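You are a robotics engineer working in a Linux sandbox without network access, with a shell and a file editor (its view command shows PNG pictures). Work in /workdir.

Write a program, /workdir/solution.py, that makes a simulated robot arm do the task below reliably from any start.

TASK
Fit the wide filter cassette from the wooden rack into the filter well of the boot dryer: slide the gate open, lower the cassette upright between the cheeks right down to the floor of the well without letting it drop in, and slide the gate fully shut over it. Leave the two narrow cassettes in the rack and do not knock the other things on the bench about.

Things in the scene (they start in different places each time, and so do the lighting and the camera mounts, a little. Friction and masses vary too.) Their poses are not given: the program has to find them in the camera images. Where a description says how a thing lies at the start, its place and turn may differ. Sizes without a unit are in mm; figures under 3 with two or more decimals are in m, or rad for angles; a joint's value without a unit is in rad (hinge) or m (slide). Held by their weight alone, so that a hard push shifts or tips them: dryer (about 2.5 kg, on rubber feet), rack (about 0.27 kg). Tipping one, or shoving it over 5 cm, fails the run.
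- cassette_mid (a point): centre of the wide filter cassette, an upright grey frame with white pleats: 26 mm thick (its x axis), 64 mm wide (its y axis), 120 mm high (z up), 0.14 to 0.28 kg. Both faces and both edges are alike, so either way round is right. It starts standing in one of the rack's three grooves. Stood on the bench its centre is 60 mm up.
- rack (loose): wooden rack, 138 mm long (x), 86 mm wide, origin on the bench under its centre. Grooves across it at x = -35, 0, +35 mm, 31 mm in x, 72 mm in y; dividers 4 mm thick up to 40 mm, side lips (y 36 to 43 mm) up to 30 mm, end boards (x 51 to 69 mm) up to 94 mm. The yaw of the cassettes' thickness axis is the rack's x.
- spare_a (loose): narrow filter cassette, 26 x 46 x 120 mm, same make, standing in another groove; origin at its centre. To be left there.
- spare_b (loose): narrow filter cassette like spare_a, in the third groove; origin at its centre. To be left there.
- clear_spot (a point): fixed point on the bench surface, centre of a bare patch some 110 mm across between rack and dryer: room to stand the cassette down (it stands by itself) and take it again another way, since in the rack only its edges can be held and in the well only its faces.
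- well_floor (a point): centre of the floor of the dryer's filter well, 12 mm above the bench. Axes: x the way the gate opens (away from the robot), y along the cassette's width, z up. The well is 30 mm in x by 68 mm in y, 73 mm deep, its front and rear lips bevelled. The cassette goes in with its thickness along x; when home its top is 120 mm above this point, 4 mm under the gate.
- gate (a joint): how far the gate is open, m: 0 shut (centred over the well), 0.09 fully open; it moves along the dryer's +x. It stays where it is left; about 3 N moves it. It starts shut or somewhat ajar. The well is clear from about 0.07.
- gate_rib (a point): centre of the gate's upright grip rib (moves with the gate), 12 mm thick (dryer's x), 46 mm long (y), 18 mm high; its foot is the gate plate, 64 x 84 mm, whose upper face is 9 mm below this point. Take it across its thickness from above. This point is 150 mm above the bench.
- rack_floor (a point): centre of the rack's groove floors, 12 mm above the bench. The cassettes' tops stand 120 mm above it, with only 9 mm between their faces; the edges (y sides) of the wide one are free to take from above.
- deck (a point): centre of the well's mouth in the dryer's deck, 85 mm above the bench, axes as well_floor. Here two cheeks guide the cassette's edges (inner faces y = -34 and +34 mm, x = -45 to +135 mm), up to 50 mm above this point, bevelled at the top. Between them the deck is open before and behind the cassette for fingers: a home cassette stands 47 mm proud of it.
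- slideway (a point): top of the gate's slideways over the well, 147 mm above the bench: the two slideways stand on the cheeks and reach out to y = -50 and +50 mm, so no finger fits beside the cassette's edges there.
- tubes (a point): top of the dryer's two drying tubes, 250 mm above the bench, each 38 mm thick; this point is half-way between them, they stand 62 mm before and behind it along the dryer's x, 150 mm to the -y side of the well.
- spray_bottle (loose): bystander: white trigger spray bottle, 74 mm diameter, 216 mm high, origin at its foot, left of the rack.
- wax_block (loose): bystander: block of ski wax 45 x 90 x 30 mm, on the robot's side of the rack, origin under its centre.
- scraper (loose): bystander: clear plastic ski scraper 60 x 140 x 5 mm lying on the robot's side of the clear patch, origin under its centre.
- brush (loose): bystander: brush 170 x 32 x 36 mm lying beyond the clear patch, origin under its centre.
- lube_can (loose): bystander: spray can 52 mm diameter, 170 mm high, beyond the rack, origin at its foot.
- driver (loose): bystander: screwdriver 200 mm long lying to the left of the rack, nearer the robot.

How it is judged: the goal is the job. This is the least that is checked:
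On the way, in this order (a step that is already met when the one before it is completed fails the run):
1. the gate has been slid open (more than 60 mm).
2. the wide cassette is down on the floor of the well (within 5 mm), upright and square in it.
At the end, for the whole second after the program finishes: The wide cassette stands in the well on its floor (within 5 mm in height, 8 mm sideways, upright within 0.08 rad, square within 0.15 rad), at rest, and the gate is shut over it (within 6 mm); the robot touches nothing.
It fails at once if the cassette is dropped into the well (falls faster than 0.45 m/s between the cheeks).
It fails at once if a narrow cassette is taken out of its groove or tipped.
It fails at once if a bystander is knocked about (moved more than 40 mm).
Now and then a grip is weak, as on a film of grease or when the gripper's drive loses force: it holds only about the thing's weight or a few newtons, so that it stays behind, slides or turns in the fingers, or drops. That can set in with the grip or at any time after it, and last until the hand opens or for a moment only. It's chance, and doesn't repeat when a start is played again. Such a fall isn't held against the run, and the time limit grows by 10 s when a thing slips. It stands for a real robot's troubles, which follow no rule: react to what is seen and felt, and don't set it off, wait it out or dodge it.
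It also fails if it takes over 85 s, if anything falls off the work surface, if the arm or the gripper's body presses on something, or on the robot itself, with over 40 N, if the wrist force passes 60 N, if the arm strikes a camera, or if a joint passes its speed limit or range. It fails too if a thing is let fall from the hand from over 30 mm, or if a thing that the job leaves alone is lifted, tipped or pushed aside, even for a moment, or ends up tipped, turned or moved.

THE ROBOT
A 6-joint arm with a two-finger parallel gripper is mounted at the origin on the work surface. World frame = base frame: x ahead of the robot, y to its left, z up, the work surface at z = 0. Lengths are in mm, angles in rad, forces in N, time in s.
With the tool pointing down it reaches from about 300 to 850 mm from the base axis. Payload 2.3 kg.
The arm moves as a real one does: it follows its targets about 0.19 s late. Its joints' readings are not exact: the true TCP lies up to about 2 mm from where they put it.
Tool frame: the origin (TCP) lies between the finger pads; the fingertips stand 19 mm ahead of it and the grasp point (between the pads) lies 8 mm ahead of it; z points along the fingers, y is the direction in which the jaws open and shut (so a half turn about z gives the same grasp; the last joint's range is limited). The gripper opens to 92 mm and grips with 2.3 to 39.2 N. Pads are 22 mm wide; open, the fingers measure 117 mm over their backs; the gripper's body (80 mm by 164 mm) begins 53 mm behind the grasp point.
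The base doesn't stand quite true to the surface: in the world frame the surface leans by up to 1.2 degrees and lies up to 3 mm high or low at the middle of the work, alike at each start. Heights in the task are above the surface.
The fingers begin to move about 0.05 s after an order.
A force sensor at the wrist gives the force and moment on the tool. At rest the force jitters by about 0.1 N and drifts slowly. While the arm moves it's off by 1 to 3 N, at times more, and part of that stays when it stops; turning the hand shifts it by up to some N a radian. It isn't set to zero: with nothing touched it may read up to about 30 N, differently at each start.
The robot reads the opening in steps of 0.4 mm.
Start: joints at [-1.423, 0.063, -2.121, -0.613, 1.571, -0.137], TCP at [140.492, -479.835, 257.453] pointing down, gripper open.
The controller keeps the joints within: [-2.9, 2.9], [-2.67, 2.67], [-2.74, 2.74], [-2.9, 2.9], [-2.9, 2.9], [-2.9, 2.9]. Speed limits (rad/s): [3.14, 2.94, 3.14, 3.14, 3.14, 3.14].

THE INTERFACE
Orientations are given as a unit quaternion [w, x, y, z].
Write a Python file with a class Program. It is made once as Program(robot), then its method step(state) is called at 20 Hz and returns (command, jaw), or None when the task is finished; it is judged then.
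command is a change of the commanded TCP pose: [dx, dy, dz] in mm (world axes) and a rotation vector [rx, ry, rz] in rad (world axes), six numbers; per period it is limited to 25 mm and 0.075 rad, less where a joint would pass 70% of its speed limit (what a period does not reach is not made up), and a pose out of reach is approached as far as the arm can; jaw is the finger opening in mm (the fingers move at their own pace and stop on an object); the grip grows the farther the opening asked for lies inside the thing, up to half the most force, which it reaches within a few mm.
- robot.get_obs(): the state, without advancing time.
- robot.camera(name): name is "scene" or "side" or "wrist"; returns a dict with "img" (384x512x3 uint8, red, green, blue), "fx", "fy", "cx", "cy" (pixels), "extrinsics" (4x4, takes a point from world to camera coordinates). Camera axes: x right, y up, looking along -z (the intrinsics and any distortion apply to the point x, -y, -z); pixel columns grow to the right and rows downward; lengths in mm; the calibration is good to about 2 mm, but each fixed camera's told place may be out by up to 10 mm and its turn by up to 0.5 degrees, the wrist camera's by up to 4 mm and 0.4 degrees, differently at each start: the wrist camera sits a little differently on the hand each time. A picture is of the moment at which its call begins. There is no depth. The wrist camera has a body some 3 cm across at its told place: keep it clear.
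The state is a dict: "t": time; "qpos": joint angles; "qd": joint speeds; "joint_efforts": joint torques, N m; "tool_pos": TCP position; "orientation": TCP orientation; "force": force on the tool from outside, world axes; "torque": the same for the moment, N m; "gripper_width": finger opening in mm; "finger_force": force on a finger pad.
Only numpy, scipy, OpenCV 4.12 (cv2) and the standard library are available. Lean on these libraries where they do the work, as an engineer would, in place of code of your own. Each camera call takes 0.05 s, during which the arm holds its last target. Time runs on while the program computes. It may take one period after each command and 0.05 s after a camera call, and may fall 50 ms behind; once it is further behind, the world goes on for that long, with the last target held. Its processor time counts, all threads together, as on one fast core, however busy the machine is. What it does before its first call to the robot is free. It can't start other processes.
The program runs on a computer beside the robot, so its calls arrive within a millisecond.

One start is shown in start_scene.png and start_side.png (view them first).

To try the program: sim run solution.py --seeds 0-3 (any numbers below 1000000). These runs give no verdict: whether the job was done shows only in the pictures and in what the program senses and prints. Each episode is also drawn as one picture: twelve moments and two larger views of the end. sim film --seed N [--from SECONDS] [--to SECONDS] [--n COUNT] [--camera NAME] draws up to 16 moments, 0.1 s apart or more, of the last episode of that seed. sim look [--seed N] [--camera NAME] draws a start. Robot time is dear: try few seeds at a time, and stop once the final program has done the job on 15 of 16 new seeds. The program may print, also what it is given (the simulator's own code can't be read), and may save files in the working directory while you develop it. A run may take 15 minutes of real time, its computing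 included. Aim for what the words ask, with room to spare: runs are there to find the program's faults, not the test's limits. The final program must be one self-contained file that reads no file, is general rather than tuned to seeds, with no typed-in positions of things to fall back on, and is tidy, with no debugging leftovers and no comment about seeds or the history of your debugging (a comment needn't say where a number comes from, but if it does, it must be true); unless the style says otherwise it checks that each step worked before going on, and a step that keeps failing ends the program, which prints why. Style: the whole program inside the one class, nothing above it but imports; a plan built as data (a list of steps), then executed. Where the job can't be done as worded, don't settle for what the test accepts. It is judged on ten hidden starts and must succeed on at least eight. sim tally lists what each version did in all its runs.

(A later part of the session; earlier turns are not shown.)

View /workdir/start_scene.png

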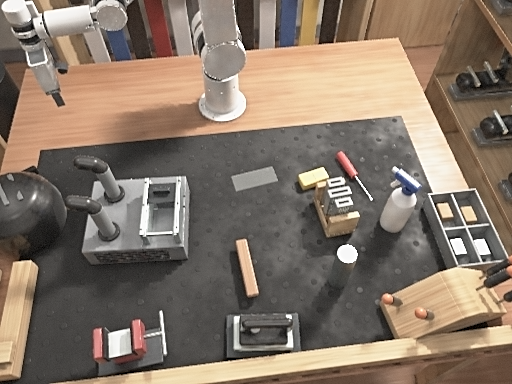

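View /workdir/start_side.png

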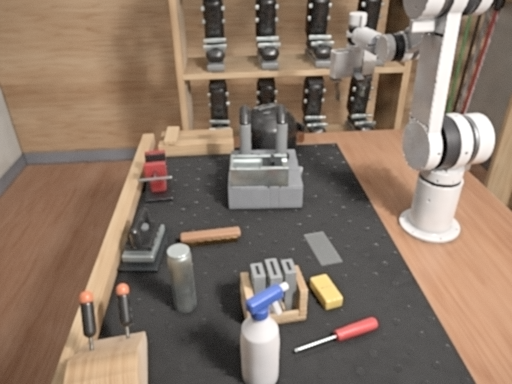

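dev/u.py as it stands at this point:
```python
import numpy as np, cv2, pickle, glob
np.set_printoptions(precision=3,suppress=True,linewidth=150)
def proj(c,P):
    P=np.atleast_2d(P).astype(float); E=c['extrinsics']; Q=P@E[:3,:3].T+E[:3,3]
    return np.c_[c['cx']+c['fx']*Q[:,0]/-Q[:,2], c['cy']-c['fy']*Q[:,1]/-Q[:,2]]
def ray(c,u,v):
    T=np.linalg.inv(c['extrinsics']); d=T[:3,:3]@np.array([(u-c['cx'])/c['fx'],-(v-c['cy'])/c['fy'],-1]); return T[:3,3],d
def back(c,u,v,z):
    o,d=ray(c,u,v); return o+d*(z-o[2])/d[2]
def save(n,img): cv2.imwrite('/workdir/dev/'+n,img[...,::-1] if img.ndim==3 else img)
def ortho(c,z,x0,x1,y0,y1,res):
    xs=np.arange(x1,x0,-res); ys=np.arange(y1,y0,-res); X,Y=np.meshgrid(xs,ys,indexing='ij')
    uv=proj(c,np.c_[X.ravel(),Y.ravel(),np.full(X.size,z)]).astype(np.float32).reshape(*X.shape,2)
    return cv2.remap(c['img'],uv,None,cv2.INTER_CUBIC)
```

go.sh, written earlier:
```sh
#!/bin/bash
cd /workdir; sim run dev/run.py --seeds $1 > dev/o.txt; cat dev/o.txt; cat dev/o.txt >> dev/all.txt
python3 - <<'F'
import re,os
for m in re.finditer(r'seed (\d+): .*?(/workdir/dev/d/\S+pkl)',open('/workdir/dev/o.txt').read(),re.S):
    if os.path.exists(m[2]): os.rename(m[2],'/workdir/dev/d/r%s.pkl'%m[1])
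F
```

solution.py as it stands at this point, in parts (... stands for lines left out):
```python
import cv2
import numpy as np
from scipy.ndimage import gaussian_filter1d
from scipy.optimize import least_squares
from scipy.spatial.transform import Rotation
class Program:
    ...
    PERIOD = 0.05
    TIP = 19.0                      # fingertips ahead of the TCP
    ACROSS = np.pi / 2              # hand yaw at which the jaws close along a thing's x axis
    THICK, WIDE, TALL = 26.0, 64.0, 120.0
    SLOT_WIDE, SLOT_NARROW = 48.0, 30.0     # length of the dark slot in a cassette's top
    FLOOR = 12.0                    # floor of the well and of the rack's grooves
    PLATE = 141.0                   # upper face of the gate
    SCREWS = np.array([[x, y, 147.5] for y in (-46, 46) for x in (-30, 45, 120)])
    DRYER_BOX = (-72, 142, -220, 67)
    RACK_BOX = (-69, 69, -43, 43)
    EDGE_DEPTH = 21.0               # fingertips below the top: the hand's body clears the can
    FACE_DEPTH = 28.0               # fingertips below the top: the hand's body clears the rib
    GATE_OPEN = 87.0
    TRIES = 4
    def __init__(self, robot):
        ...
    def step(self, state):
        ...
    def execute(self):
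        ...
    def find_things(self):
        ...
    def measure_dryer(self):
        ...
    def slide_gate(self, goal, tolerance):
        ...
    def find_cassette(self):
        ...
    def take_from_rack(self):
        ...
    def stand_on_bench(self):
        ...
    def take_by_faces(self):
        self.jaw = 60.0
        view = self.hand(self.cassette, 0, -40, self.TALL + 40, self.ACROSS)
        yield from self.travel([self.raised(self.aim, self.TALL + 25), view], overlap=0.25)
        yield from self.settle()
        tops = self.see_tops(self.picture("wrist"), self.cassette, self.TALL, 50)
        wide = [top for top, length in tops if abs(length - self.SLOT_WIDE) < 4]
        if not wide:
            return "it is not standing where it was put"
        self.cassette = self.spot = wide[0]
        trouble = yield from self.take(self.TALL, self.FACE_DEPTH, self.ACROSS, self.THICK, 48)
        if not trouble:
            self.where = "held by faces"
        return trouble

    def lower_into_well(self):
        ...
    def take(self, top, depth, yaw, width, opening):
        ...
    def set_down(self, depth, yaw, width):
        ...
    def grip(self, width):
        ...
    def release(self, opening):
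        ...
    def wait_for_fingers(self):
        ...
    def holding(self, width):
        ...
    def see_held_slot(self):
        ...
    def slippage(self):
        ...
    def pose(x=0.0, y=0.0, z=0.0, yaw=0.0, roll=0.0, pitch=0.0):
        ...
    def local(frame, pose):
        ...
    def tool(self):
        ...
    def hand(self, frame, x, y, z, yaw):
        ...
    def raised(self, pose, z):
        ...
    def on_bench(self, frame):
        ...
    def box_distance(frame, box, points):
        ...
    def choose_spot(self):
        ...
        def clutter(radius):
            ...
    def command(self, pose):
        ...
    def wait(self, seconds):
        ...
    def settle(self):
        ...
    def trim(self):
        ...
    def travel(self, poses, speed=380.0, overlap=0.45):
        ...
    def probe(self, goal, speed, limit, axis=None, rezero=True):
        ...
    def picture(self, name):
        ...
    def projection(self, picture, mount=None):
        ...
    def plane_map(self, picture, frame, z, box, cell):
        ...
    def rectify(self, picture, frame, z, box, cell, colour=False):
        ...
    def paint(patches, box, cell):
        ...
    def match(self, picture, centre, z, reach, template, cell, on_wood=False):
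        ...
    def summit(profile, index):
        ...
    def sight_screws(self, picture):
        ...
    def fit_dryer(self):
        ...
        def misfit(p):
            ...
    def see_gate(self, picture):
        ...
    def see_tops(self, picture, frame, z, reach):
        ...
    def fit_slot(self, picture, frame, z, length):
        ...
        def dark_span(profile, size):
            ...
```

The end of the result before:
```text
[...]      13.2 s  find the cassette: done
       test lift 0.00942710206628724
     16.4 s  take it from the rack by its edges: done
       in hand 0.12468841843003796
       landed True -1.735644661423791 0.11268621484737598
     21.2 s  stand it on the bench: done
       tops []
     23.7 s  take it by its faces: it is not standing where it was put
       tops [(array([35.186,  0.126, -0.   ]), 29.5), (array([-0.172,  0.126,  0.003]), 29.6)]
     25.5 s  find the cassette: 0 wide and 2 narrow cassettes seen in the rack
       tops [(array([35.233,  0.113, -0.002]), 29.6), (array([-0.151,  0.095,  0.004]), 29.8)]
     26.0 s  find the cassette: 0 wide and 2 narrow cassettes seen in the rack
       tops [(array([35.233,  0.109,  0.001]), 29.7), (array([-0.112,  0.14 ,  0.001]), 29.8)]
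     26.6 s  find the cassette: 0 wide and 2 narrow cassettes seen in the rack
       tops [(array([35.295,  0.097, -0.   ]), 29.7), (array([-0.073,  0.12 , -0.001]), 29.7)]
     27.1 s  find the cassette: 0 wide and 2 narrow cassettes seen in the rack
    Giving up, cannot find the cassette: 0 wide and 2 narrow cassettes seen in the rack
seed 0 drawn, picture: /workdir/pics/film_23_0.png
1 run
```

```bash
cd /workdir/dev; cat > show.py <<'E'
from u import *
import sys
d=pickle.load(open('d/r%s.pkl'%sys.argv[1],'rb'))
ps=d['pics']; idx=eval(sys.argv[2]) if len(sys.argv)>2 else range(len(ps))
ims=[]
for i in idx:
    im=ps[i][1]['img'].copy(); cv2.putText(im,'%d t=%.1f'%(i,ps[i][0]['t']),(5,375),0,.6,(255,0,0),2); ims.append(im)
n=4 if len(ims)>6 else 3 if len(ims)>4 else 2
while len(ims)%n: ims.append(ims[0]*0)
save('t.png',np.vstack([np.hstack(ims[i:i+n]) for i in range(0,len(ims),n)]))
E
python3 show.py 0 "range(1,13)"
```

View /workdir/dev/t.png

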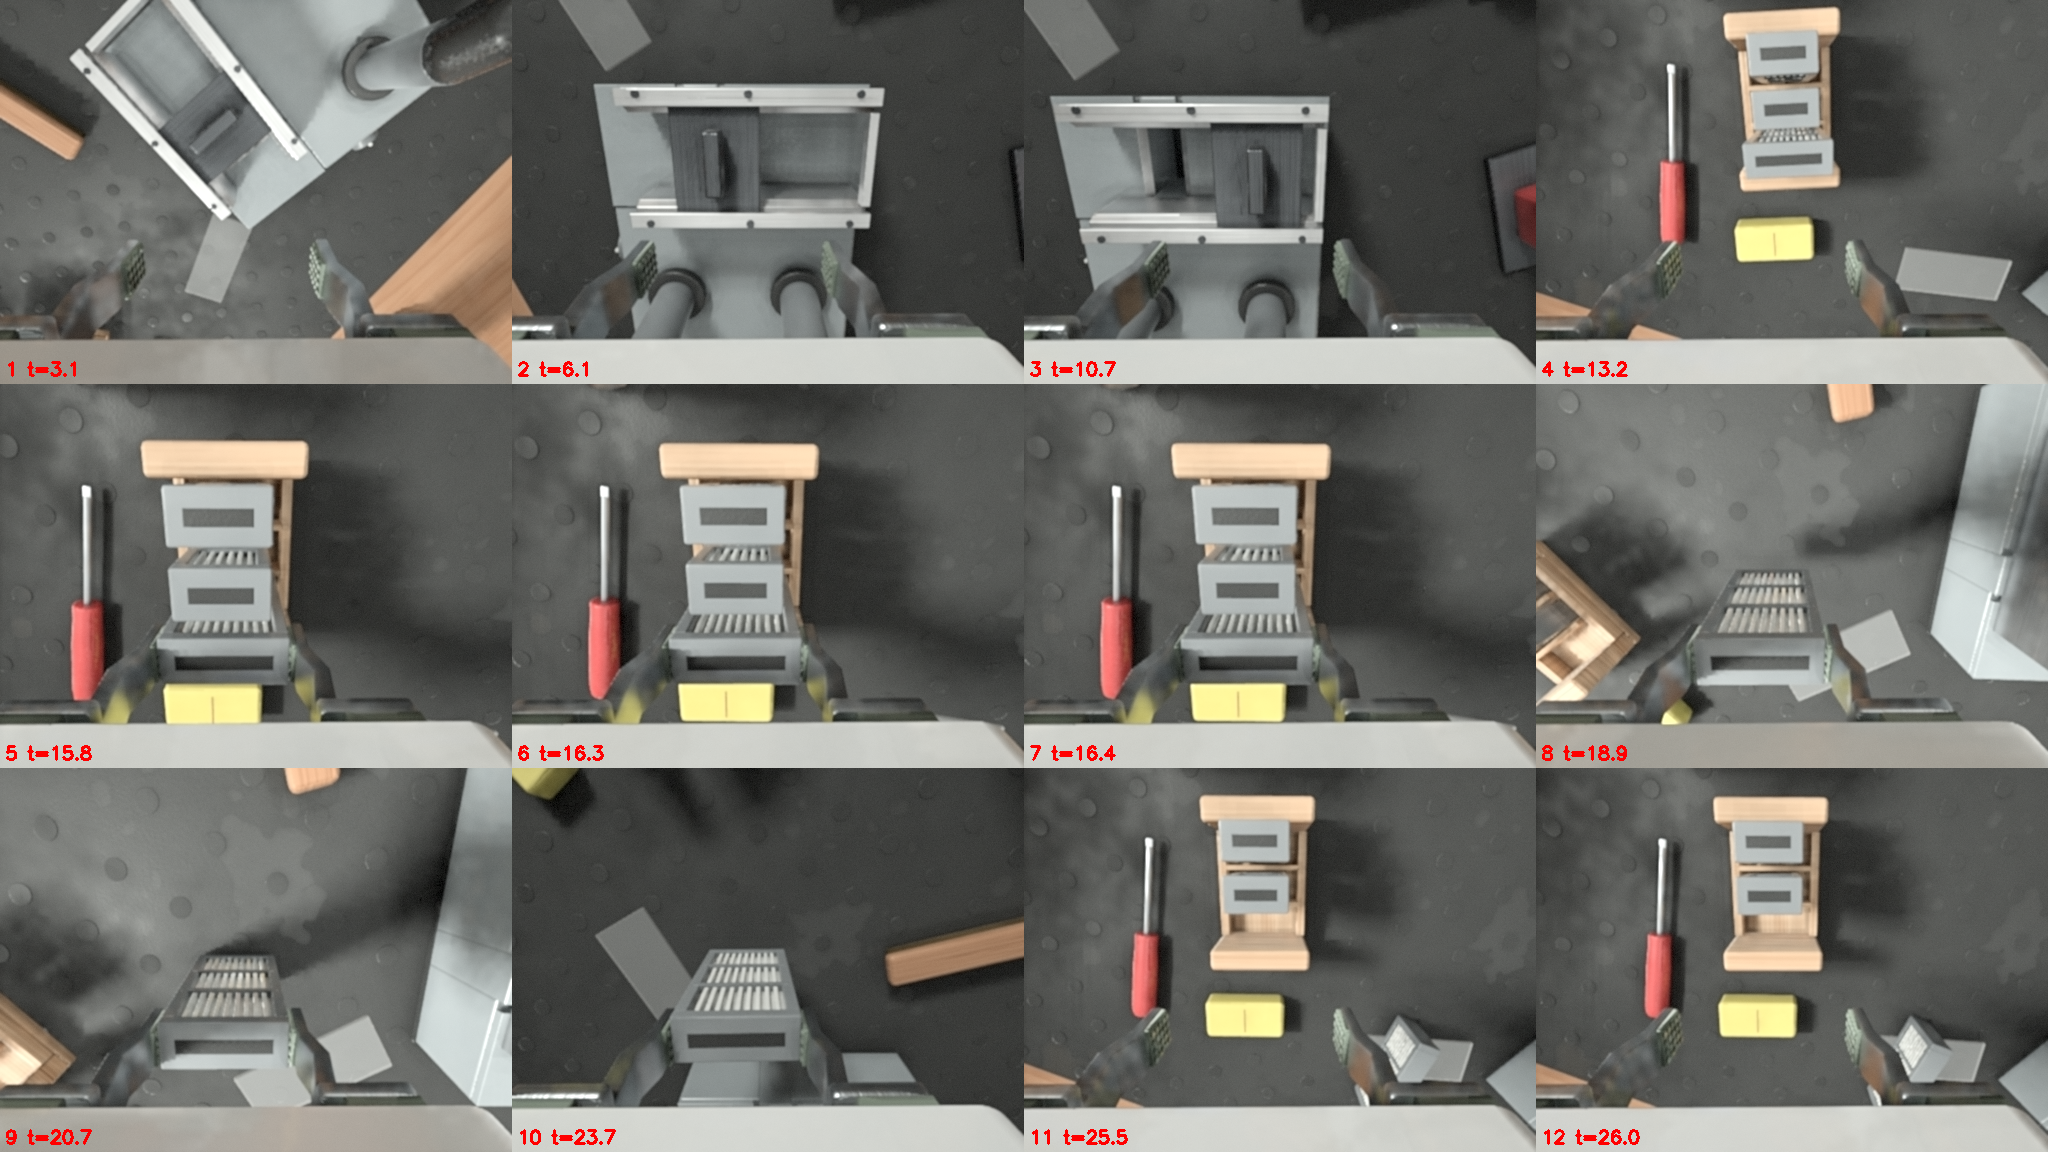

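```bash
cd /workdir/dev; cp d/r0.pkl d/lying0.pkl; sed -i 's/        self.jaw = 60.0/        self.jaw = 92.0/' ../solution.py; ./go.sh 0-2
```

```text
seed 0: ran (41.0 s, 0.2 s of it while the program computed)
  peaks (forces smoothed over 0.04 s; joint_speed as a share of its limit): {'wrist_N': 14.71, 'joint_speed': 0.47}
  printed:
    /workdir/dev/d/run_1799214990898011098.pkl
      0.1 s  find the dryer and the rack: done
       dryer [ 455.233 -130.047    1.186   -0.245] [-0.014 -0.005] [-0.     0.137 -0.439] [0, 1, 3, 4, 5]
       dryer [ 457.954 -130.664    0.626   -0.246] [-0.014 -0.001] [2.72 1.23 0.14] [0, 1, 2, 3, 4, 5]
       gate 20.4
      6.2 s  measure the dryer: done
       dryer [ 458.064 -130.919    0.425   -0.241] [-0.014  0.   ] [2.559 1.352 0.16 ] [0, 1, 2, 3, 4, 5]
       gate 88.8
     10.8 s  open the gate: done
       tops [(array([ 47.395, -10.881,   0.053]), 29.5), (array([ 12.096, -12.755,   0.054]), 29.7), (array([-23.132, -14.585,   0.054]), 47.8)]
     13.3 s  find the cassette: done
       test lift 0.011727356110378038
     16.4 s  take it from the rack by its edges: done
       in hand 0.12183377874511121
       landed True -1.6806216103246925 0.09537125236569229
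     21.3 s  stand it on the bench: done
       tops [(array([ 1.204, -0.441,  0.004]), 47.5)]
       test lift 0.01640979300713609
     26.9 s  take it by its faces: done
       in hand 0.02253705379414979
       bottom 10.959494351816772 0.0172563167275019
     34.4 s  lower it into the well: done
       dryer [ 457.635 -130.991    0.457   -0.24 ] [-0.011  0.001] [2.868 1.466 0.302] [0, 1, 2, 3, 4, 5]
       gate 1.3
     39.5 s  shut the gate: done
seed 1: ran (47.78 s, 0.12 s of it while the program computed)
  peaks (forces smoothed over 0.04 s; joint_speed as a share of its limit): {'wrist_N': 13.87, 'joint_speed': 0.6}
  printed:
    /workdir/dev/d/run_1799214991054806040.pkl
      0.1 s  find the dryer and the rack: done
       dryer [ 436.012 -169.584   -0.515    0.218] [-0.015 -0.004] [-0.    -0.06   0.192] [0, 1, 2, 3, 4, 5]
       dryer [ 437.165 -173.028   -0.448    0.22 ] [-0.019  0.006] [-1.311  0.02   0.179] [0, 1, 2, 3, 4, 5]
       gate 7.9
      5.9 s  measure the dryer: done
       dryer [ 437.253 -172.862   -0.698    0.224] [-0.019  0.005] [-1.356  0.116 -0.074] [0, 1, 2, 3, 4, 5]
       gate 46.6
     10.7 s  open the gate: the gate stands at 47 mm
       dryer [ 437.247 -173.228   -0.552    0.225] [-0.019  0.007] [-1.411  0.094  0.022] [1, 2, 3, 4, 5]
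       gate 48.4
     14.3 s  open the gate: the rib is not between the fingers
       dryer [ 437.243 -173.462   -0.466    0.225] [-0.019  0.008] [-1.376  0.042  0.098] [1, 2, 3, 4, 5]
       gate 86.9
     17.7 s  open the gate: done
       tops [(array([33.531, -2.365,  0.033]), 29.9), (array([-37.506,  -5.024,   0.044]), 30.0), (array([-2.006, -3.666,  0.039]), 48.4)]
     20.3 s  find the cassette: done
       test lift 0.015678019360179908
     23.5 s  take it from the rack by its edges: done
       in hand 0.0285634073596676
       landed True -1.87078181970152 0.04867271557831946
     28.1 s  stand it on the bench: done
       tops [(array([ 0.561, -1.237,  0.002]), 47.6)]
       test lift 0.011149818879368395
     33.7 s  take it by its faces: done
       in hand 0.03985289830824557
       bottom 9.805175268779337 0.11071084728994172
     41.1 s  lower it into the well: done
       dryer [ 437.315 -173.768   -0.248    0.228] [-0.019  0.01 ] [-1.036  0.042  0.415] [0, 1, 3, 4, 5]
       gate 0.3
     46.3 s  shut the gate: done
seed 2: ran (43.69 s, 0.19 s of it while the program computed)
  peaks (forces smoothed over 0.04 s; joint_speed as a share of its limit): {'wrist_N': 13.23, 'joint_speed': 0.57}
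  printed:
    /workdir/dev/d/run_1799214990935893478.pkl
      0.1 s  find the dryer and the rack: done
       dryer [ 479.541 -122.161   -0.051   -0.212] [-0.009 -0.001] [ 0.    -0.006  0.019] [0, 1, 3, 4, 5]
       dryer [ 483.949 -122.509   -0.446   -0.213] [-0.016  0.002] [1.925 1.55  0.652] [0, 1, 2, 3, 4, 5]
       gate 15.4
      6.3 s  measure the dryer: done
       dryer [ 484.231 -122.568   -0.245   -0.203] [-0.017  0.001] [1.614 1.789 1.041] [0, 1, 2, 3, 4, 5]
       gate 87.2
     10.9 s  open the gate: done
       tops [(array([40.466, -8.392,  0.01 ]), 29.5), (array([ 5.301, -8.868,  0.016]), 29.3), (array([-12.076,  -9.921,   0.015]), 42.6), (array([-29.87 ,  -9.273,   0.012]), 47.6)]
     13.1 s  find the cassette: done
       test lift 0.025993783556797205
     16.4 s  take it from the rack by its edges: done
       in hand 0.11631540732607841
       landed True -0.32466381125712473 0.06273985296121282
     23.2 s  stand it on the bench: done
       tops [(array([ 0.375, -0.428,  0.003]), 47.6)]
       test lift 0.014373483161523721
     28.8 s  take it by its faces: done
       in hand 0.04813938250886799
       bottom 10.460433508407917 0.06384453707356907
     37.0 s  lower it into the well: done
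       dryer [ 483.845 -122.704   -0.41    -0.2  ] [-0.014  0.001] [1.841 2.141 1.039] [0, 1, 2, 3, 4, 5]
       gate 1.3
     42.2 s  shut the gate: done
seed 0 drawn, picture: /workdir/pics/film_26_0.png
seed 1 drawn, picture: /workdir/pics/film_26_1.png
seed 2 drawn, picture: /workdir/pics/film_26_2.png
3 run
```

View /workdir/pics/film_26_1.png

```bash
cd /workdir/dev; python3 show.py 1 "[2,3,4,5,6,12,13,15,16,17,19,20]"; cat > lg.py <<'E'
from u import *
import sys
d=pickle.load(open('d/r%s.pkl'%sys.argv[1],'rb')); a,b=float(sys.argv[2]),float(sys.argv[3]); k=int(sys.argv[4]) if len(sys.argv)>4 else 2
D=np.linalg.inv(d['dryer']); f0=None
np.set_printoptions(precision=1)
for st,aim,jaw in [x for x in d['L'] if a<=x[0]['t']<=b][::k]:
    if f0 is None: f0=st['force']
    print('%.2f'%st['t'],(D@np.r_[st['tool_pos'],1])[:3]-[0,0,19],(D@aim)[:3,3]-[0,0,19],'F',D[:3,:3]@(st['force']-f0),'jaw',jaw,'%.1f %.1f'%(st['gripper_width'],st['finger_force']))
E
python3 lg.py 1 6.5 13; python3 lg.py 1 36 45
```

View /workdir/dev/t.png

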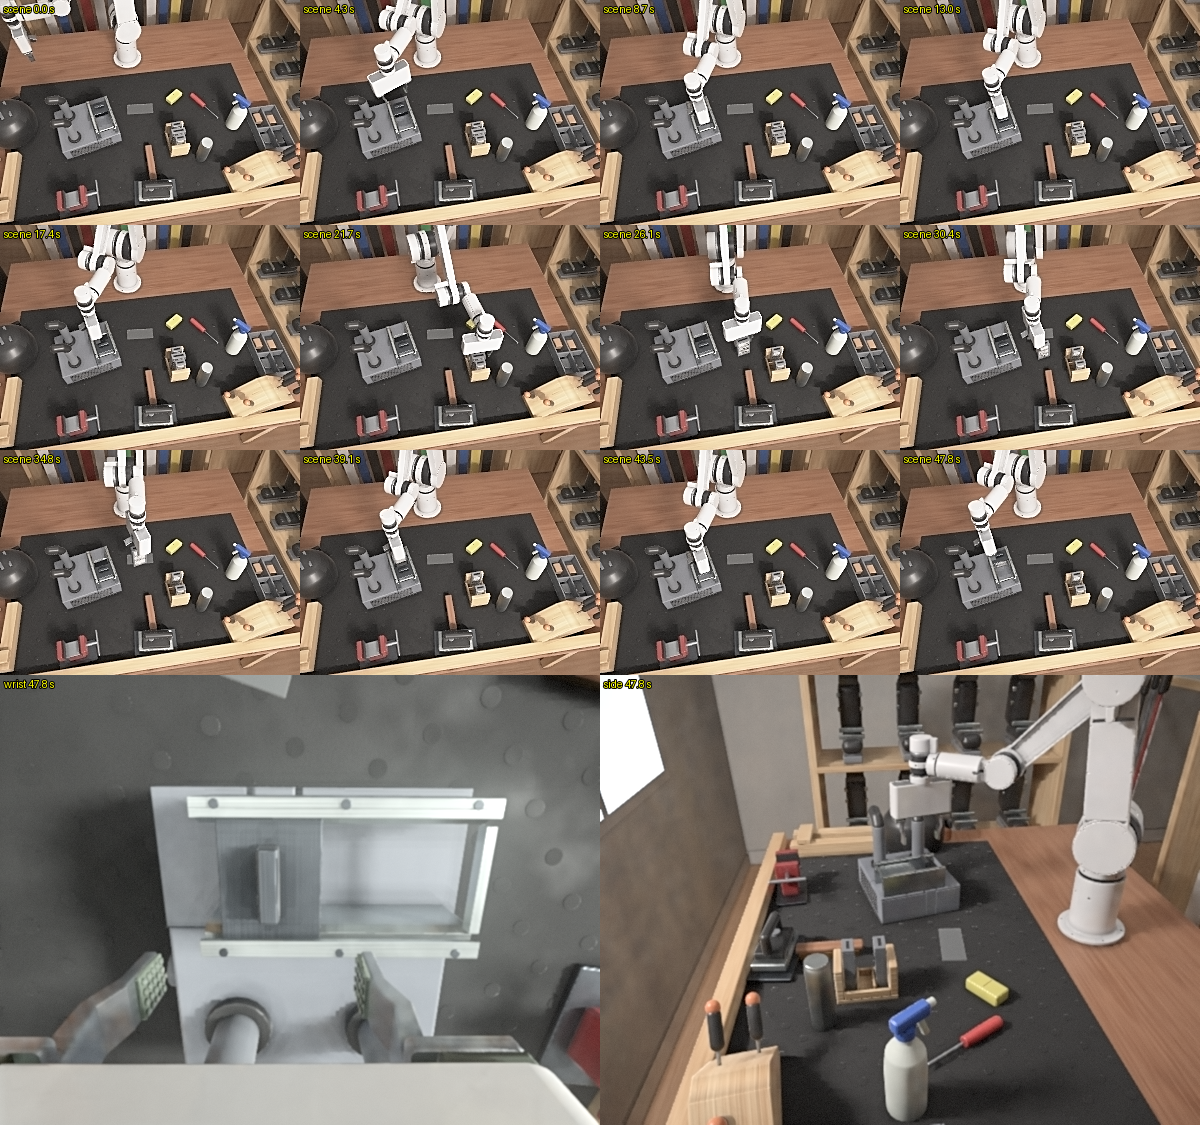

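```text
6.53 [ 35.6 -31.3 176.7] [ 12.5  -5.  177.8] F [0. 0. 0.] jaw 44.0 44.3 0.0
6.62 [ 25.6 -20.8 176.6] [  7.8   0.  177.8] F [ 0.   0.6 -0.4] jaw 44.0 44.0 0.0
6.72 [ 15.5 -10.  177.3] [  7.8   0.1 174.6] F [-1.5  0.2  0.8] jaw 44.0 44.0 0.0
6.83 [  9.7  -3.6 177.9] [  7.8   0.1 168.2] F [-1.   1.4 -0.4] jaw 44.0 44.0 0.0
6.92 [  9.2  -2.5 177.1] [  7.8   0.1 161.8] F [-1.   1.2  0.6] jaw 44.0 44.0 0.0
7.03 [  9.   -2.  171.4] [  7.8   0.1 155.4] F [-0.7  0.7  0.6] jaw 44.0 44.0 0.0
7.12 [  8.1  -1.  163.4] [  7.8   0.1 149. ] F [-0.8  1.9  0.9] jaw 44.0 44.0 0.0
7.22 [  7.7  -0.5 156.6] [  7.8   0.2 145.8] F [-0.9  0.4 -0.5] jaw 0 44.0 0.0
7.33 [  7.7  -0.4 150.7] [  7.8   0.2 145.8] F [-1.   0.3  0.5] jaw 0 41.2 0.0
7.42 [  7.3   0.1 146.5] [  7.8   0.2 145.8] F [-0.7  0.8 -0. ] jaw 0 30.0 0.0
7.53 [  7.6  -0.2 146.2] [  7.8   0.2 145.8] F [-0.9  0.8  0.1] jaw 0 16.7 0.0
7.62 [  7.8  -0.3 146.4] [  7.8   0.2 145.8] F [ 0.7  0.1 -2.5] jaw 0 11.7 19.6
7.72 [  7.8  -0.3 146.5] [ 15.6   0.1 145.8] F [ 1.6 -0.8 -4.3] jaw 0 11.7 19.6
7.83 [  8.3  -0.3 146.4] [ 23.4   0.  145.8] F [-3.9 -0.5  0.4] jaw 0 11.7 19.6
7.92 [ 13.2  -0.3 146.4] [ 31.2  -0.  145.8] F [-4.2 -0.3 -0.3] jaw 0 11.7 19.6
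8.03 [ 21.2  -0.3 146.4] [ 39.   -0.1 145.8] F [-3.7  3.5  0.5] jaw 0 11.7 19.6
8.12 [ 29.4  -0.4 146.4] [ 46.8  -0.2 145.8] F [-3.1  2.9  1.4] jaw 0 11.7 19.6
8.22 [ 37.1  -0.4 146.4] [ 54.6  -0.2 145.8] F [-3.8  3.   0.9] jaw 0 11.7 19.6
8.32 [ 44.7  -0.4 146.3] [ 62.4  -0.3 145.8] F [-4.1  3.5  1. ] jaw 0 11.7 19.6
8.43 [ 52.4  -0.4 146.3] [ 70.2  -0.4 145.8] F [-3.4  3.8  1.6] jaw 0 11.7 19.6
8.53 [ 60.2  -0.4 146.3] [ 78.   -0.4 145.9] F [-3.9  4.6  1.2] jaw 0 11.7 19.6
8.62 [ 68.   -0.5 146.3] [ 82.6  -0.5 145.9] F [-3.2  5.8  1.4] jaw 0 11.7 19.6
8.72 [ 75.7  -0.5 146.3] [ 84.1  -0.5 145.9] F [-3.2  5.7  1.2] jaw 0 11.7 19.6
8.82 [ 81.1  -0.5 146.2] [ 85.5  -0.5 145.9] F [-3.   5.9  2.2] jaw 0 11.7 19.6
8.93 [ 83.7  -0.5 146.2] [ 86.9  -0.5 145.9] F [-3.6  5.4  1.5] jaw 0 11.7 19.6
9.03 [ 85.3  -0.5 146.2] [ 86.9  -0.5 145.9] F [-3.3  4.9  1. ] jaw 0 11.7 19.6
9.12 [ 86.4  -0.5 146.2] [ 86.9  -0.5 145.9] F [-3.2  5.7  1.3] jaw 0 11.7 19.6
9.22 [ 87.   -0.5 146.2] [ 86.9  -0.5 145.9] F [-2.9  5.4  1.3] jaw 34 11.7 19.6
9.32 [ 87.3  -1.1 146.7] [ 86.9  -0.5 145.9] F [-0.7  0.9  0.3] jaw 34 19.8 0.0
9.43 [ 87.4  -1.2 146.8] [ 86.9  -0.5 145.9] F [-0.7  1.   0.2] jaw 34 31.1 0.0
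9.53 [ 87.4  -1.2 146.8] [ 86.9  -0.5 145.9] F [-0.7  0.8  0.2] jaw 34 33.5 0.0
9.62 [ 87.4  -1.2 146.8] [ 86.9  -0.5 147.4] F [-0.6  0.8  0.3] jaw 34 33.8 0.0
9.72 [ 87.4  -1.2 146.8] [ 86.9  -0.5 157.7] F [-0.5  0.8  0.2] jaw 34 33.8 0.0
9.82 [ 86.3  -0.3 147.1] [ 86.9  -0.6 170.1] F [-0.2  0.9  0.1] jaw 34 33.8 0.0
9.93 [ 85.6   0.3 153.6] [ 86.9  -0.6 174.9] F [-0.9  1.  -0.8] jaw 34 33.8 0.0
10.03 [ 86.9  -0.8 166.4] [ 86.9  -5.1 178.6] F [-0.2  0.5  0.3] jaw 92.0 33.8 0.0
10.12 [ 87.9  -1.8 175.3] [ 86.8 -15.9 187.5] F [-0.   0.9  1. ] jaw 92.0 42.0 0.0
10.22 [ 86.7  -5.  178.3] [ 86.7 -26.6 196.4] F [-0.2  1.   0.4] jaw 92.0 54.5 0.0
10.32 [ 86.2 -13.4 184.1] [ 86.6 -30.7 199.8] F [ 0.2 -0.3  0.2] jaw 92.0 67.7 0.0
10.43 [ 87.  -23.4 193. ] [ 86.6 -30.7 199.8] F [-0.6  0.3  0.7] jaw 92.0 80.5 0.0
10.53 [ 87.4 -29.4 199. ] [ 86.6 -30.7 199.8] F [-0.6 -0.1  0.5] jaw 92.0 90.2 0.0
10.62 [ 86.7 -30.5 199.6] [ 86.6 -30.7 199.8] F [-0.1  0.5 -0.3] jaw 92.0 91.8 0.0
10.72 [ 86.1 -30.3 199. ] [ 86.6 -30.7 198.3] F [-0.6  0.8 -0.1] jaw 44.0 91.8 0.0
10.88 [ 86.4 -30.6 199.4] [ 86.6 -30.6 188.5] F [-0.4  0.9  0.3] jaw 44.0 89.1 0.0
10.97 [ 87.2 -31.3 199.4] [ 86.3 -30.3 178.9] F [-0.2  0.7  1.1] jaw 44.0 77.8 0.0
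11.07 [ 88.  -32.  193.8] [ 79.3 -25.  177.5] F [-1.4  1.   2. ] jaw 44.0 64.6 0.0
11.18 [ 85.4 -30.1 182.3] [ 66.3 -15.2 177.5] F [-0.7  0.4  0.2] jaw 44.0 51.7 0.0
11.28 [ 79.  -25.3 176. ] [ 53.5  -5.5 177.6] F [ 0.4  1.2 -0. ] jaw 44.0 45.1 0.0
11.38 [ 68.6 -17.4 175.3] [ 46.8  -0.4 177.6] F [0.  0.9 0.8] jaw 44.0 44.0 0.0
11.47 [ 57.1  -8.6 176.2] [ 46.6  -0.2 174.4] F [-0.4  0.6 -0.7] jaw 44.0 44.0 0.0
11.57 [ 49.5  -2.8 176.9] [ 46.6  -0.2 168. ] F [-1.2  1.2  0.3] jaw 44.0 44.0 0.0
11.68 [ 48.2  -1.8 176.3] [ 46.6  -0.1 161.6] F [-0.9  0.4  0.4] jaw 44.0 44.0 0.0
11.78 [ 47.9  -1.8 171.1] [ 46.6  -0.1 155.2] F [-0.4  0.8  0.5] jaw 44.0 44.0 0.0
11.88 [ 47.   -1.  163.2] [ 46.6  -0.1 148.8] F [-1.2  1.1  1. ] jaw 44.0 44.0 0.0
11.97 [ 46.5  -0.6 156.3] [ 46.6  -0.1 145.6] F [-0.5 -0.5  0.6] jaw 0 44.0 0.0
12.07 [ 46.5  -0.6 150.4] [ 46.6  -0.1 145.6] F [ 0.2  1.  -0.6] jaw 0 41.2 0.0
12.18 [ 46.1  -0.2 146.3] [ 46.6  -0.1 145.6] F [-0.7  1.   0.1] jaw 0 30.0 0.0
12.28 [ 46.4  -0.5 146. ] [ 46.6  -0.1 145.6] F [-0.5  1.   0.2] jaw 0 16.7 0.0
12.38 [ 46.7  -0.7 146.4] [ 46.6  -0.1 145.6] F [-0.6  0.6  0.3] jaw 0 4.3 0.0
12.47 [ 46.7  -0.8 146.5] [ 46.6  -0.1 145.6] F [-0.6  0.8  0.4] jaw 0 0.4 0.0
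12.57 [ 46.6  -0.7 146.4] [ 46.6  -0.1 145.6] F [-0.5  0.8  0.5] jaw 0 0.4 0.0
12.68 [ 46.6  -0.6 146.3] [ 46.6  -0.1 145.6] F [-0.5  0.9  0.5] jaw 34 0.4 0.0
12.78 [ 46.6  -0.6 146.3] [ 46.6  -0.1 145.6] F [-0.5  0.9  0.4] jaw 34 8.6 0.0
12.88 [ 46.6  -0.6 146.3] [ 46.6  -0.1 145.6] F [-0.5  0.9  0.4] jaw 34 21.0 0.0
12.97 [ 46.6  -0.6 146.3] [ 46.6  -0.1 145.6] F [-0.5  0.8  0.4] jaw 34 31.9 0.0
36.02 [ -0.8   1.6 245.6] [  0.   -0.1 246.8] F [0. 0. 0.] jaw 12.0 25.7 19.5
36.12 [ -0.2   0.8 245.5] [  0.   -0.1 246.8] F [ 0.4 -0.2  1.5] jaw 12.0 25.7 19.5
36.23 [  0.    0.3 246.1] [  0.   -0.1 246.8] F [0.4 0.1 1.1] jaw 12.0 25.7 19.5
36.33 [  0.1   0.1 246.5] [  0.   -0.1 246.8] F [ 0.5 -0.1  1.2] jaw 12.0 25.7 19.5
36.42 [  0.1  -0.1 246.6] [  0.   -0.1 246.8] F [ 0.6 -0.   1.3] jaw 12.0 25.7 19.5
36.52 [  0.   -0.2 246.7] [  0.   -0.1 246.8] F [0.5 0.1 1.2] jaw 12.0 25.7 19.5
36.67 [ -0.   -0.2 246.9] [  0.   -0.  242.2] F [ 0.5 -0.   1.3] jaw 12.0 25.7 19.5
36.77 [  0.2  -0.5 246.9] [  0.   -0.  237.6] F [0.7 0.1 1.4] jaw 12.0 25.7 19.5
36.88 [  0.2  -0.5 244.3] [  0.   -0.  233.1] F [ 0.5 -0.2  1.6] jaw 12.0 25.7 19.5
36.98 [ -0.2  -0.1 239. ] [  0.   -0.  229.6] F [-0.1  0.3  1.8] jaw 12.0 25.7 19.5
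37.08 [ -0.4   0.1 233.7] [  0.   -0.  227.2] F [ 0.5 -0.3  1.2] jaw 12.0 25.7 19.5
37.17 [ -0.5   0.1 229.8] [  0.   -0.  224.9] F [0.5 0.4 1.2] jaw 12.0 25.7 19.5
37.27 [ -0.3  -0.  227.6] [  0.   -0.  222.5] F [0.4 0.1 1.6] jaw 12.0 25.7 19.5
37.38 [ -0.1  -0.2 225.7] [  0.   -0.  220.1] F [0.8 0.8 1.4] jaw 12.0 25.7 19.5
37.48 [ -0.1  -0.2 223.3] [  0.   -0.  217.8] F [ 0.8 -0.1  1.6] jaw 12.0 25.7 19.5
37.58 [ -0.2  -0.1 220.8] [  0.   -0.  210.8] F [0.9 0.  1.3] jaw 12.0 25.7 19.5
37.67 [  0.1  -0.4 218.1] [  0.    0.  203.8] F [0.8 0.2 1.8] jaw 12.0 25.7 19.5
37.77 [  0.2  -0.5 212.9] [  0.    0.  196.8] F [ 1.  -0.   0.8] jaw 12.0 25.7 19.5
37.88 [ -0.2  -0.1 205.3] [  0.    0.  189.8] F [ 0.6 -0.5  1.8] jaw 12.0 25.7 19.5
37.98 [ -0.4   0.  197.9] [  0.    0.  182.8] F [0.2 0.6 1.3] jaw 12.0 25.7 19.5
38.08 [ -0.3  -0.1 191.1] [  0.    0.  180.3] F [-0.1  0.7  0.9] jaw 12.0 25.7 19.5
38.17 [ -0.5   0.1 184.7] [  0.    0.  177.8] F [0.5 0.  1.4] jaw 12.0 25.7 19.5
38.27 [ -0.6   0.2 180.5] [  0.    0.  175.3] F [ 1.2 -0.2  1. ] jaw 12.0 25.7 19.5
38.38 [ -0.2  -0.2 178.6] [  0.    0.  172.8] F [ 0.7 -0.3  1.9] jaw 12.0 25.7 19.5
38.48 [ -0.   -0.4 176.6] [  0.    0.1 170.3] F [0.6 0.1 1.5] jaw 12.0 25.7 19.5
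38.58 [ -0.1  -0.3 173.9] [  0.    0.1 167.8] F [1.  0.3 1.2] jaw 12.0 25.7 19.5
38.67 [ -0.2  -0.2 171.1] [  0.    0.1 161. ] F [0.7 0.1 1.2] jaw 12.0 25.7 19.5
38.77 [  0.   -0.4 168.2] [  0.    0.1 154.1] F [0.5 0.  2.1] jaw 12.0 25.7 19.5
38.88 [  0.1  -0.5 163.1] [  0.    0.1 147.3] F [ 0.5 -0.3  1. ] jaw 12.0 25.7 19.5
38.98 [ -0.3  -0.2 155.7] [ -0.    0.1 140.5] F [-0.3  0.6  1.6] jaw 12.0 25.7 19.5
39.08 [ -0.5   0.  148.4] [ -0.    0.1 133.7] F [0.3 0.6 0.9] jaw 12.0 25.7 19.5
39.17 [ -0.4  -0.1 141.8] [ -0.    0.1 126.8] F [0.7 0.2 1.7] jaw 12.0 25.7 19.5
39.27 [ -0.3  -0.2 135.3] [ -0.    0.1 120. ] F [0.1 0.3 1.6] jaw 12.0 25.7 19.5
39.38 [ -0.2  -0.1 128.6] [ -0.    0.1 113.2] F [0.5 0.8 1.3] jaw 12.0 25.7 19.5
39.48 [ -0.1  -0.  121.8] [ -0.    0.1 109.2] F [0.8 0.9 1. ] jaw 12.0 25.7 19.5
39.58 [ -0.2   0.1 115. ] [ -0.    0.1 108. ] F [ 0.4 -0.3  0.8] jaw 12.0 25.7 19.5
39.67 [ -0.7   0.5 109.6] [ -0.    0.1 106.9] F [0.5 0.2 1. ] jaw 12.0 25.7 19.5
39.77 [ -0.4   0.3 108.1] [ -0.    0.1 105.7] F [0.5 0.2 1.6] jaw 12.0 25.7 19.5
39.88 [  0.1  -0.2 107.9] [ -0.    0.1 104.6] F [ 0.2 -0.2  1.4] jaw 12.0 25.7 19.5
39.98 [  0.1  -0.3 106.9] [ -0.    0.1 103.4] F [ 0.4 -0.4  1.4] jaw 12.0 25.7 19.5
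40.08 [ -0.   -0.1 105.3] [ -0.    0.1 102.3] F [ 0.1 -0.1  1.1] jaw 12.0 25.7 19.5
40.17 [ -0.1   0.  103.8] [ -0.    0.1 101.1] F [0.4 0.4 1.3] jaw 12.0 25.7 19.5
40.27 [ -0.2   0.  102.5] [-0.   0.2 99.9] F [0.7 0.  1.5] jaw 12.0 25.7 19.5
40.38 [ -0.   -0.1 101.6] [ -0.    0.1 101.6] F [-0.6  1.2  8.5] jaw 12.0 25.7 19.5
40.48 [  0.6  -0.6 101.5] [ -0.    0.1 101.6] F [-2.2  2.5 15.8] jaw 12.0 25.7 19.6
40.58 [  0.5  -0.5 101.6] [ -0.    0.1 101.6] F [-0.5  0.   6.5] jaw 12.0 25.7 19.5
40.73 [  0.2  -0.3 101.6] [ -0.    0.1 101.6] F [ 1.2 -1.   5.1] jaw 44 25.7 19.5
40.83 [ -0.1   0.1 101.2] [ -0.    0.1 101.6] F [0.7 0.1 3.6] jaw 44 33.8 0.0
40.92 [ -0.1   0.1 101.3] [ -0.    0.1 101.6] F [0.6 0.1 3.7] jaw 44 42.4 0.0
41.02 [ -0.1   0.1 101.3] [ -0.    0.1 101.6] F [0.7 0.1 3.5] jaw 44 44.0 0.0
41.12 [ -0.1   0.1 101.4] [ -0.    0.1 103.1] F [ 0.7 -0.   3.5] jaw 44.0 44.0 0.0
41.23 [ -0.2   0.2 101.4] [ -0.    0.1 114.6] F [ 0.7 -0.2  3.5] jaw 44.0 44.0 0.0
41.33 [ -1.2   1.2 102.2] [ -0.    0.1 134.1] F [0.9 0.1 3.3] jaw 44.0 44.0 0.0
41.42 [ -2.4   2.3 109.3] [  0.    0.1 155.2] F [0.3 0.1 3.8] jaw 44.0 44.0 0.0
41.52 [ -1.9   1.9 126. ] [  0.8   0.  171.5] F [ 0.5 -1.   4.4] jaw 44.0 44.0 0.0
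41.62 [ -0.6   0.7 147.4] [ 10.9   0.  177.8] F [ 0.2 -0.7  2. ] jaw 44.0 44.0 0.0
41.73 [  1.9  -0.4 166.3] [ 30.   -0.  177.8] F [-0.3  0.9  4.2] jaw 44.0 44.0 0.0
41.83 [ 10.2  -0.6 176.8] [ 52.9  -0.1 177.8] F [ 0.1 -0.4  3.7] jaw 44.0 44.0 0.0
41.92 [ 25.5  -0.4 179.4] [ 73.1  -0.1 177.8] F [0.2 0.6 4.9] jaw 44.0 44.0 0.0
42.02 [ 45.3  -0.3 178.9] [ 85.2  -0.2 177.8] F [0.5 0.3 3.6] jaw 44.0 44.0 0.0
42.12 [ 64.8  -0.5 178.2] [ 86.9  -0.2 177.8] F [-0.1 -0.2  3.8] jaw 44.0 44.0 0.0
42.23 [ 78.4  -0.5 177.9] [ 86.9  -0.2 171.4] F [ 0.7 -0.3  4.2] jaw 44.0 44.0 0.0
42.33 [ 83.8  -0.2 176.8] [ 86.9  -0.2 165. ] F [ 1.3 -0.1  4. ] jaw 44.0 44.0 0.0
42.42 [ 85.4  -0.3 173.4] [ 86.9  -0.1 158.6] F [0.3 0.2 3.7] jaw 44.0 44.0 0.0
42.52 [ 86.1  -0.5 167.6] [ 86.9  -0.1 152.2] F [1.3 0.2 4.1] jaw 44.0 44.0 0.0
42.62 [ 86.1  -0.3 160.2] [ 86.9  -0.1 145.8] F [ 0.6 -0.6  3.7] jaw 44.0 44.0 0.0
42.73 [ 86.2  -0.2 153.4] [ 86.9  -0.1 145.8] F [ 0.5 -0.1  4.7] jaw 0 44.0 0.0
42.83 [ 86.1   0.1 147.6] [ 86.9  -0.1 145.8] F [ 0.7 -0.1  3.2] jaw 0 35.8 0.0
42.92 [ 86.1   0.1 145.3] [ 86.9  -0.1 145.8] F [ 0.4 -0.1  3.2] jaw 0 23.3 0.0
43.02 [ 86.6  -0.1 145.8] [ 86.9  -0.1 145.8] F [ 2.3 -0.4  1.6] jaw 0 12.1 19.6
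43.12 [ 86.6  -0.1 145.8] [ 83.   -0.1 145.8] F [ 1.3 -0.5  0.3] jaw 0 12.1 19.6
43.23 [ 86.6  -0.1 145.8] [ 75.2  -0.1 145.8] F [ 2.9 -1.7 -0.2] jaw 0 12.1 19.6
43.33 [ 84.2  -0.1 145.8] [ 67.4  -0.1 145.8] F [ 3.5 -2.5  1.3] jaw 0 12.1 19.6
43.42 [ 77.4  -0.  145.8] [ 59.6  -0.1 145.8] F [ 3.  -4.1  1.7] jaw 0 12.1 19.6
43.52 [ 69.2  -0.  145.8] [ 51.8  -0.  145.8] F [ 2.4 -2.6  1.1] jaw 0 12.1 19.6
43.62 [ 61.4  -0.  145.8] [ 44.   -0.  145.8] F [ 3.9 -3.1  1.5] jaw 0 12.1 19.6
43.73 [ 53.9  -0.  145.8] [ 36.2  -0.  145.8] F [ 3.3 -2.2  2.1] jaw 0 12.1 19.6
43.83 [ 46.2  -0.  145.8] [ 28.4   0.  145.8] F [ 4.1 -1.3  2.3] jaw 0 12.1 19.6
43.92 [ 38.5  -0.  145.9] [ 20.6   0.  145.8] F [ 3.1 -1.3  3.4] jaw 0 12.1 19.6
44.02 [ 30.7  -0.  145.9] [ 12.8   0.1 145.8] F [ 4.  -0.5  4.1] jaw 0 12.1 19.6
44.12 [ 22.9  -0.  145.9] [  5.    0.1 145.8] F [ 3.7 -0.5  4.1] jaw 0 12.1 19.6
44.23 [ 15.1  -0.  145.9] [  3.6   0.1 145.8] F [ 2.9 -0.3  5.1] jaw 0 12.1 19.6
44.33 [  8.3  -0.  145.9] [  2.1   0.1 145.8] F [ 3.  -1.4  4.6] jaw 0 12.1 19.6
44.42 [  4.7  -0.  145.9] [  0.7   0.1 145.8] F [2.9 0.3 5.5] jaw 0 12.1 19.6
44.52 [  3.1  -0.  145.9] [  0.    0.1 145.8] F [3.2 1.6 7.1] jaw 0 12.1 19.6
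44.62 [  1.7  -0.  145.9] [  0.    0.1 145.8] F [3.4 1.4 8.2] jaw 0 12.1 19.6
44.73 [  0.7  -0.  145.9] [  0.    0.1 145.8] F [3.  0.8 7.7] jaw 34 12.1 19.6
44.83 [ -0.1  -0.1 145.6] [  0.    0.1 145.8] F [ 0.8 -0.5  3.5] jaw 34 14.8 0.0
44.92 [ -0.7   0.2 145.1] [  0.    0.1 145.8] F [ 0.5 -0.2  3.4] jaw 34 26.1 0.0
```

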